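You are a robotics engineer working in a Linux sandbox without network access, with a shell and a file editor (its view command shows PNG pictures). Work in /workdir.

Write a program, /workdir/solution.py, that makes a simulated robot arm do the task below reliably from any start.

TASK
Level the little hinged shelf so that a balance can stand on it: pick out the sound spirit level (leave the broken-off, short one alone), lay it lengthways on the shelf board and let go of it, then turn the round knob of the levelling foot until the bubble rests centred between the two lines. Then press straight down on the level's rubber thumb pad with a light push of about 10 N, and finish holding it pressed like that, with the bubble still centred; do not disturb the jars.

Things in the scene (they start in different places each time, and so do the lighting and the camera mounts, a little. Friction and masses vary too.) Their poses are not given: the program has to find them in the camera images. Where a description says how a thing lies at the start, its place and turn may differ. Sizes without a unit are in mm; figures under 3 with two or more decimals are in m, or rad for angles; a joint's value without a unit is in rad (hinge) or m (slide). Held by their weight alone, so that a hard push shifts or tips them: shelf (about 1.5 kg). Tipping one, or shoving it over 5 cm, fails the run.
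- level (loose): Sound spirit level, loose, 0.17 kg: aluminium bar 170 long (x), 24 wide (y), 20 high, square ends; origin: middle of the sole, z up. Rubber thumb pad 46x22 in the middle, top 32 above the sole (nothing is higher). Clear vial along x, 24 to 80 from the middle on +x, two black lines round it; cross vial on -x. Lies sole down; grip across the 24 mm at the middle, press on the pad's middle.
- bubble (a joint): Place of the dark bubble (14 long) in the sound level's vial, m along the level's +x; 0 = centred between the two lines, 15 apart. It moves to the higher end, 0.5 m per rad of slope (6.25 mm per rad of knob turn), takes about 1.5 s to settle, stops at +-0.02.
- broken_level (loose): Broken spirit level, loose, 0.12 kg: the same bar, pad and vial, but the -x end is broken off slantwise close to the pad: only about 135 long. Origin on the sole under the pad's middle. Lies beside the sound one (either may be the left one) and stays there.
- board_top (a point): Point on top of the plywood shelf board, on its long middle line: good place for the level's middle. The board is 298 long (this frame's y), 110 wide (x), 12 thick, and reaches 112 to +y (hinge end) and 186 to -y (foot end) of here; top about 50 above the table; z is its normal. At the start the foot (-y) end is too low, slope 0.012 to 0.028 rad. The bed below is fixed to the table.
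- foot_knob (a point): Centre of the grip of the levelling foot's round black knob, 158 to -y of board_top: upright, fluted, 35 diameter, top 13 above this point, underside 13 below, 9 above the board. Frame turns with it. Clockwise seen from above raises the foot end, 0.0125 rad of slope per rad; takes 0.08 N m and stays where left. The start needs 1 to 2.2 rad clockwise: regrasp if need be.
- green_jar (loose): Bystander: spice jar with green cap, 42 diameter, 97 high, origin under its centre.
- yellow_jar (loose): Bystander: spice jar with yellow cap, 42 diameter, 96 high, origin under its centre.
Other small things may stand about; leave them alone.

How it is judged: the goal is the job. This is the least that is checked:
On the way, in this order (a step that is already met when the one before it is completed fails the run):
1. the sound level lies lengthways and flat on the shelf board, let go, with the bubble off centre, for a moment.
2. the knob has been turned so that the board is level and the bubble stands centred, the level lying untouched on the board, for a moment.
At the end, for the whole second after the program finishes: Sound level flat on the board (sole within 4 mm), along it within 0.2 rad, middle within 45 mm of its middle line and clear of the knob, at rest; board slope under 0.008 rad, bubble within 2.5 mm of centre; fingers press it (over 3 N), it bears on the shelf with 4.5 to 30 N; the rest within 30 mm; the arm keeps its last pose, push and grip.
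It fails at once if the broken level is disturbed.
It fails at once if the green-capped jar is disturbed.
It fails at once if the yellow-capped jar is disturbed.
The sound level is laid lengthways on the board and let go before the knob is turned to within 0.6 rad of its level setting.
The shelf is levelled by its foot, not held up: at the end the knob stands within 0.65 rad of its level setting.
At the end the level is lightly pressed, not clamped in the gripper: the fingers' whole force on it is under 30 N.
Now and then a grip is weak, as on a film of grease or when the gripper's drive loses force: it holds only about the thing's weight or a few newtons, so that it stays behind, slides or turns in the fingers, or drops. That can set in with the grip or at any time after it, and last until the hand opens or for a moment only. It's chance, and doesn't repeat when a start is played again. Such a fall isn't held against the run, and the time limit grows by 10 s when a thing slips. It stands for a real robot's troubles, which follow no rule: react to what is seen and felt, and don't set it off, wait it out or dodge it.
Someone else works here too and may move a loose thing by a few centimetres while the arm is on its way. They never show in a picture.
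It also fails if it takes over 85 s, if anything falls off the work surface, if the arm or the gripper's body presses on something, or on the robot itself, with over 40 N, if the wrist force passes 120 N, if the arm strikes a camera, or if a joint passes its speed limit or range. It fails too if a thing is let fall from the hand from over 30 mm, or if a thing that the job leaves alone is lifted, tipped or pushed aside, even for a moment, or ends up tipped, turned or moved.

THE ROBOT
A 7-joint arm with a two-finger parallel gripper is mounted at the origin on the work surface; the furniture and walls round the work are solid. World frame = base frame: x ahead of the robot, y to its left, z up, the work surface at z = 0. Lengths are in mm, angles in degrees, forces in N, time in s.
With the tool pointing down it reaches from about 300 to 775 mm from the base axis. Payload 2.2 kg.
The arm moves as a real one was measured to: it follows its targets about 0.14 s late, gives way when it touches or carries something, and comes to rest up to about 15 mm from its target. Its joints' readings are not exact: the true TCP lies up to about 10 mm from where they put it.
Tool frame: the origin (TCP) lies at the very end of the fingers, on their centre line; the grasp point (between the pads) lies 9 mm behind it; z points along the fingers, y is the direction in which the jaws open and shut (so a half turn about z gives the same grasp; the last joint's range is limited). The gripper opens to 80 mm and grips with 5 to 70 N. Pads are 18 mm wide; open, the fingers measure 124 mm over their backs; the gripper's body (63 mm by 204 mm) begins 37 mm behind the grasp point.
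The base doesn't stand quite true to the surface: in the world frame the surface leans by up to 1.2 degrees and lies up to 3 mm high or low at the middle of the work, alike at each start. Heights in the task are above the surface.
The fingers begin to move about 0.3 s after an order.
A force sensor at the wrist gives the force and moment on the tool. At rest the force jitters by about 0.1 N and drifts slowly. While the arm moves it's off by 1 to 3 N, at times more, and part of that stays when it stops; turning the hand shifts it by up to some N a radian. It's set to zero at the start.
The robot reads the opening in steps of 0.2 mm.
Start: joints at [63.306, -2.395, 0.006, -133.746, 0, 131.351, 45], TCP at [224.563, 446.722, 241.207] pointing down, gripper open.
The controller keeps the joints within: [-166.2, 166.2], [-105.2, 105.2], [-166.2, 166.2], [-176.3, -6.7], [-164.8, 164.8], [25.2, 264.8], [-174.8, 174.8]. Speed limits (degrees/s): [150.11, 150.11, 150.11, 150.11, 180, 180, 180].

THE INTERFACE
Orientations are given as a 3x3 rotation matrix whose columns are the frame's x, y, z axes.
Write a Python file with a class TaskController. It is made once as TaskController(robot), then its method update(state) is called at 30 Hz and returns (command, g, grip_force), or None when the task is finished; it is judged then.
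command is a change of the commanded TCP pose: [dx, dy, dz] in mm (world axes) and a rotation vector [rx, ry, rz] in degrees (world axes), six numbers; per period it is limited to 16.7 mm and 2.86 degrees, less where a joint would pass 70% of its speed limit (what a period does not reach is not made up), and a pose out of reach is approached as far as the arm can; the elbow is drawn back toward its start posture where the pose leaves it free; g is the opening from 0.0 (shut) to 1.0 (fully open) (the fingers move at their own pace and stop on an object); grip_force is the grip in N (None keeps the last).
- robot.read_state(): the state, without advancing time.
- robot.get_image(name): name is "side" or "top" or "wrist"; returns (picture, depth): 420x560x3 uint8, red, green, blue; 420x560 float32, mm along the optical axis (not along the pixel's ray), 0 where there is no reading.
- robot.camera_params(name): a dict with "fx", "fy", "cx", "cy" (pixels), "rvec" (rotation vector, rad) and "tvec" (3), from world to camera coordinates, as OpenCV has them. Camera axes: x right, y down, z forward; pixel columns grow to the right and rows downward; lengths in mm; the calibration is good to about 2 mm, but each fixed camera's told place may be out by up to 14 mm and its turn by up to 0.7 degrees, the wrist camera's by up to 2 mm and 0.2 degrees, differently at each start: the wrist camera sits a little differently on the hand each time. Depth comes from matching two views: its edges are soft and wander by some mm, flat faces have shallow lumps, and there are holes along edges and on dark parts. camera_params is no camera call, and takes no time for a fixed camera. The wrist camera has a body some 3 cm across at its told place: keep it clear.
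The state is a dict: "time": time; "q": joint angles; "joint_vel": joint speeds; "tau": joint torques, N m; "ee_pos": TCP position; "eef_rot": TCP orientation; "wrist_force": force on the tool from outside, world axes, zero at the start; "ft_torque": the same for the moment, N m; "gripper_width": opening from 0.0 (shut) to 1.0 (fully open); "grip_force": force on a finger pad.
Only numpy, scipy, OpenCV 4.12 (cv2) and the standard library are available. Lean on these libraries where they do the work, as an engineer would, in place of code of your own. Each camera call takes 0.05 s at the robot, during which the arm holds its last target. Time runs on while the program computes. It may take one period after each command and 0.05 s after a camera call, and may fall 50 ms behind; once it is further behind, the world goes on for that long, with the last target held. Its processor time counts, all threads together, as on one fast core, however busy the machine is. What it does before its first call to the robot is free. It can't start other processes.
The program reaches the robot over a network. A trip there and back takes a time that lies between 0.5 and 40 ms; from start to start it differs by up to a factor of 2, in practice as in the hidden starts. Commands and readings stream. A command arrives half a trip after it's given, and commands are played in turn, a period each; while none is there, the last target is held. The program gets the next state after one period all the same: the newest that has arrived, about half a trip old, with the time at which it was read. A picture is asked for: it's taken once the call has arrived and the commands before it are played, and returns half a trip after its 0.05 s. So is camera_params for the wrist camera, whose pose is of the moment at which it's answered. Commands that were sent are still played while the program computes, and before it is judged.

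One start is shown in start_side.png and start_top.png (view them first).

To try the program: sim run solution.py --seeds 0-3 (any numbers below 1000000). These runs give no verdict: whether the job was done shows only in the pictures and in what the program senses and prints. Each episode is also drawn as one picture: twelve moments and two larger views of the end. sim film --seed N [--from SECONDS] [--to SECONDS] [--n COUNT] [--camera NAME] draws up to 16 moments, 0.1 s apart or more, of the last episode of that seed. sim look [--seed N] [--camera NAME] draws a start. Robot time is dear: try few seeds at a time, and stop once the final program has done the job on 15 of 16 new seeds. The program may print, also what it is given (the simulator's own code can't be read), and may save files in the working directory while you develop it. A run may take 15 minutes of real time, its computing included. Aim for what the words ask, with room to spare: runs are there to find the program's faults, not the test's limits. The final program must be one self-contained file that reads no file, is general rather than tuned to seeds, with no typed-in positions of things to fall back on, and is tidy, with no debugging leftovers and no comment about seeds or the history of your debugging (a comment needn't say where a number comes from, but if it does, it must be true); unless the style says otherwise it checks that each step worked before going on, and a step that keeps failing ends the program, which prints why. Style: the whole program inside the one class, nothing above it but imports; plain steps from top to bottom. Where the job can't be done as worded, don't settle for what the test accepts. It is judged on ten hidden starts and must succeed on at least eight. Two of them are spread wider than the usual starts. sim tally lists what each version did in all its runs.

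View /workdir/start_side.png

View /workdir/start_top.png

```bash
cd /workdir; ls -la; sim --help; sim run --help; sim look --help; sim film --help; nproc; python3 -c "import matplotlib; print('mpl')"
```

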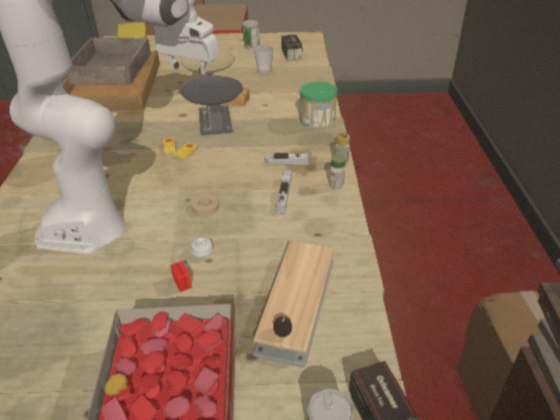

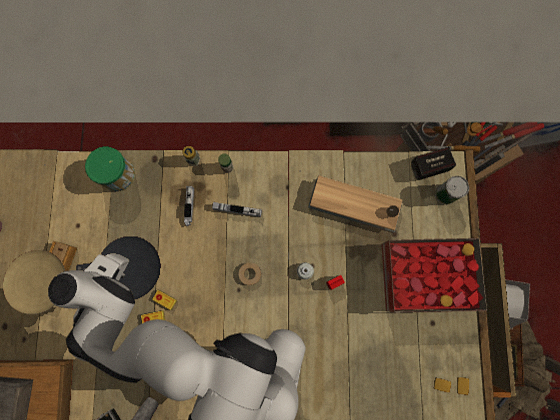

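```text
total 752
drwxr-xr-x  3 agent agent   4096 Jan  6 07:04 .
drwxr-xr-x 23 root  root    4096 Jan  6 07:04 ..
drwxr-xr-x  2 agent agent   4096 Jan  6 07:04 pics
-rw-r--r--  1 agent agent 342178 Jan  1  1970 start_side.png
-rw-r--r--  1 agent agent 411691 Jan  1  1970 start_top.png
usage: sim [-h] {run,look,film,tally} ...

positional arguments:
  {run,look,film,tally}

options:
  -h, --help            show this help message and exit
usage: sim run [-h] [--seeds SEEDS] [--film] program

positional arguments:
  program

options:
  -h, --help     show this help message and exit
  --seeds SEEDS
  --film
usage: sim look [-h] [--seed SEED] [--camera CAMERA]

options:
  -h, --help       show this help message and exit
  --seed SEED
  --camera CAMERA
usage: sim film [-h] [--seed SEED] [--from START] [--to STOP] [--n N]
                [--camera CAMERA]

options:
  -h, --help       show this help message and exit
  --seed SEED
  --from START
  --to STOP
  --n N
  --camera CAMERA
4
Traceback (most recent call last):
  File "<string>", line 1, in <module>
    import matplotlib; print('mpl')
    ^^^^^^^^^^^^^^^^^
ModuleNotFoundError: No module named 'matplotlib'
```

```bash
cd /workdir; for s in 1 2 3 4 5 6 7 8; do sim look --seed $s --camera top; done; sim look --seed 1 --camera wrist; sim look --seed 1; ls pics; sim tally
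```

```text
picture: /workdir/pics/look_1.png
picture: /workdir/pics/look_2.png
picture: /workdir/pics/look_3.png
picture: /workdir/pics/look_4.png
picture: /workdir/pics/look_5.png
picture: /workdir/pics/look_6.png
picture: /workdir/pics/look_7.png
picture: /workdir/pics/look_8.png
picture: /workdir/pics/look_9.png
picture: /workdir/pics/look_10.png
look_1.png
look_10.png
look_2.png
look_3.png
look_4.png
look_5.png
look_6.png
look_7.png
look_8.png
look_9.png
no runs yet
```

```bash
cd /workdir; python3 -c "
import cv2,numpy as np
im=[cv2.imread(f'pics/look_{i}.png') for i in range(1,11)]
print([i.shape for i in im])
im=[cv2.resize(i,(560,420)) for i in im]
cv2.imwrite('m.png',np.vstack([np.hstack(im[k:k+3]) for k in (0,3,6)]))"
```

View /workdir/m.png

```text
[(420, 560, 3), (420, 560, 3), (420, 560, 3), (420, 560, 3), (420, 560, 3), (420, 560, 3), (420, 560, 3), (420, 560, 3), (420, 560, 3), (420, 560, 3)]
```

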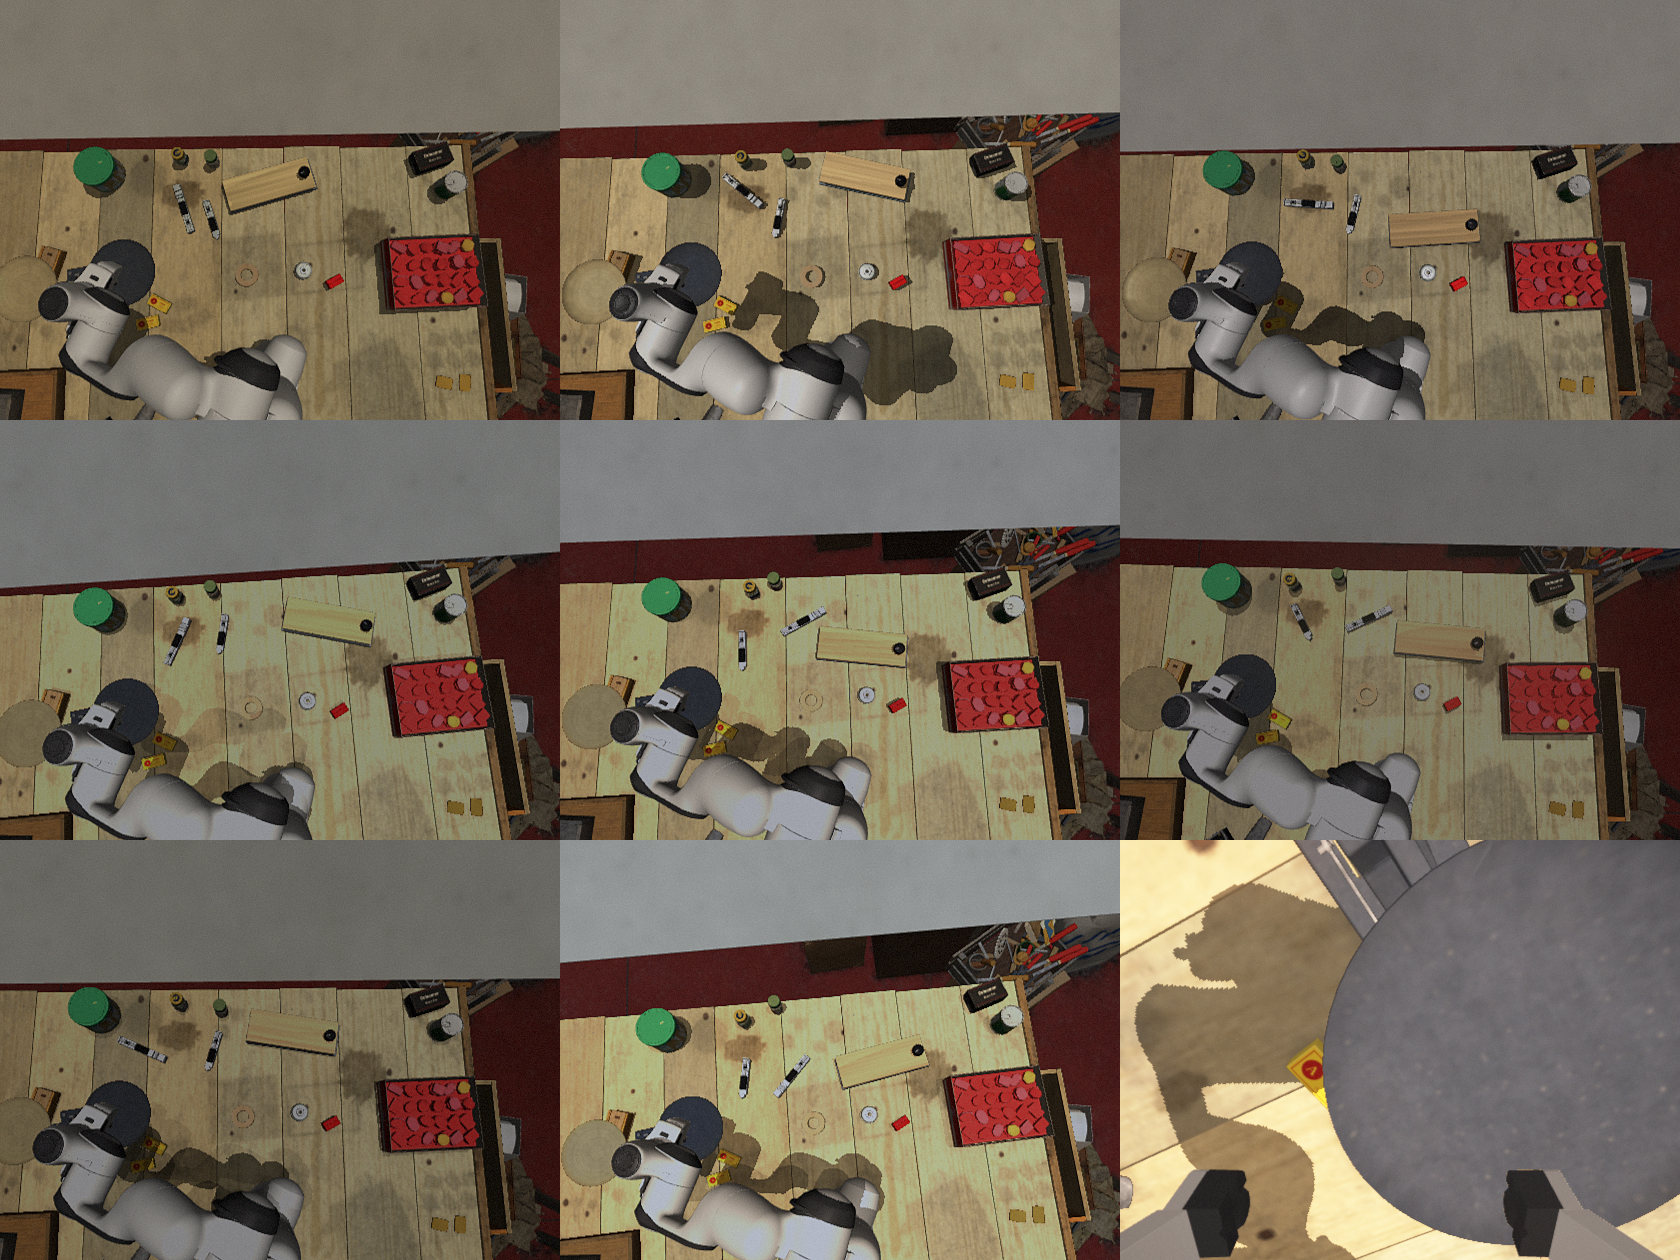

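```bash
cd /workdir; mkdir -p d; cat > probe.py <<'E'
import numpy as np, cv2, pickle, time
from scipy.spatial.transform import Rotation as Rot
class TaskController:
    def __init__(s, robot):
        s.r=robot; s.g=s.run(); s.rec=[]; s.log=[]
    def update(s, st):
        s.st=st; s.log.append((dict(st), getattr(s,'p',np.zeros(3)).copy()))
        return next(s.g,None)
    def snap(s,n):
        im,d=s.r.get_image(n); s.rec.append((n,im,d,s.r.camera_params(n),s.r.read_state()))
    def move(s,p,yaw,T):
        R=Rot.from_euler('z',yaw,degrees=True)*Rot.from_euler('x',180,degrees=True)
        p0=s.p.copy(); rv=(R*s.R.inv()).as_rotvec(degrees=True); n=int(T*30); a0=0
        for i in range(1,n+1):
            u=i/n; a=u**3*(10-15*u+6*u*u); d=(np.array(p)-p0)*(a-a0); s.p=s.p+d
            yield np.r_[d,rv*(a-a0)],1.0,None
            a0=a
        s.R=R
        for i in range(25): yield np.zeros(6),1.0,None
        print(p,yaw,s.st['ee_pos'].round(1),(Rot.from_matrix(s.st['eef_rot'])*R.inv()).as_rotvec(degrees=True).round(2),np.round(s.st['q'],1),s.st['wrist_force'].round(1))
    def run(s):
        print(s.st)
        s.p=np.array(s.st['ee_pos'],float); s.R=Rot.from_matrix(s.st['eef_rot'])
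        for n in ('top','side','wrist'): s.snap(n); print(s.rec[-1][3])
        yield from s.move([450,150,260],0,2); s.snap('wrist')
        yield from s.move([470,150,140],0,1.5); s.snap('wrist')
        yield from s.move([450,-180,260],0,2); s.snap('wrist')
        yield from s.move([480,-180,160],0,1.5); s.snap('wrist')
        yield from s.move([480,-180,160],90,2); s.snap('wrist')
        yield from s.move([480,-180,160],-90,3); s.snap('wrist')
        pickle.dump((s.rec,s.log),open('/workdir/d/probe%d.pk'%int(time.time()*1000%1e7),'wb'))
E
time sim run probe.py --seeds 0; ls d
```

```text
seed 0: ran (18.78 s)
  peaks (forces smoothed over 0.04 s; joint_speed as a share of its limit): {'wrist_N': 1.05, 'joint_speed': 0.48}
  printed:
    {'time': 0.0, 'q': array([ 6.33056889e+01, -2.36577114e+00, -2.55234526e-02, -1.33709538e+02,
           -2.10256145e-05,  1.31340316e+02,  4.50008951e+01]), 'joint_vel': array([-0.06281924, -0.01575208, -0.02698947,  0.05580535,  0.0550138 ,
            0.10570094,  0.00790312]), 'tau': array([ -0.18285846, -26.58723708,  -0.20262997,  20.8681155 ,
             0.48075347,   2.30839383,  -0.02969555]), 'ee_pos': array([224.88513782, 446.75306794, 241.20760601]), 'eef_rot': array([[ 4.49642669e-01,  8.93208525e-01, -4.32611492e-05],
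           [ 8.93208524e-01, -4.49642670e-01, -4.56570589e-05],
           [-6.02333329e-05, -1.81118654e-05, -9.99999998e-01]]), 'wrist_force': array([0., 0., 0.]), 'ft_torque': array([-0.00143797, -0.00093013, -0.00216293]), 'grip_force': 0.0, 'gripper_width': 1.000086956521739}
    {'fx': 434.32533472966406, 'fy': 434.32533472966406, 'cx': 278.6725240017562, 'cy': 209.86741317434723, 'rvec': array([ 2.11505677, -2.13549432,  0.20237111]), 'tvec': array([  -1.43428418,  521.17215083, 1395.14742045])}
    {'fx': 515.3577048834011, 'fy': 515.3577048834011, 'cx': 289.5820829392811, 'cy': 202.88367418506058, 'rvec': array([ 2.24270245, -0.04541155, -0.0262686 ]), 'tvec': array([-486.73206368,   58.67595991, 1375.92108777])}
    {'fx': 378.5032478804019, 'fy': 378.5032478804019, 'cx': 272.7677796684877, 'cy': 204.78467144102865, 'rvec': array([-2.67964327,  0.63790529,  0.12689532]), 'tvec': array([ -3.86587183, 411.12664303, 532.24277338])}
    [450, 150, 260] 0 [445.7 149.4 258.1] [ 0.35 -0.43  0.93] [  31.    -9.3  -12.4 -138.7   -2.3  130.1   64.3] [ 0.2 -0.2 -0.4]
    [470, 150, 140] 0 [466.  149.3 138.8] [-0.78  0.21 -0.3 ] [  24.1    7.7   -6.  -139.2    0.2  146.4   63.2] [ 0.2 -0.2  0. ]
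    [450, -180, 260] 0 [ 450.6 -176.8  255.2] [-0.06 -0.23 -0.61] [  -7.2   -6.5  -14.1 -136.1   -2.   130.    25.7] [ 0.5  0.1 -0.1]
    [480, -180, 160] 0 [ 475.  -176.4  159.5] [-0.52  0.54 -0.25] [ -13.9    7.5   -6.2 -135.5    0.2  142.6   25. ] [ 0.5 -0.4  0.2]
    [480, -180, 160] 90 [ 475.9 -174.5  159.4] [ 0.43  0.2  -0.87] [ -21.8    7.4    1.6 -135.5    0.2  142.6  -64.5] [-0.3  0.1  0.1]
    [480, -180, 160] -90 [ 475.  -177.4  159.8] [-0.24  0.47 19.83] [ -13.8    7.5   -6.5 -135.5    0.7  142.6   94.4] [ 0.1 -1.  -0.4]
seed 0 drawn, picture: /workdir/pics/film_1_0.png
1 run
probe9159378.pk

real	0m18.726s
user	0m0.022s
sys	0m0.010s
```

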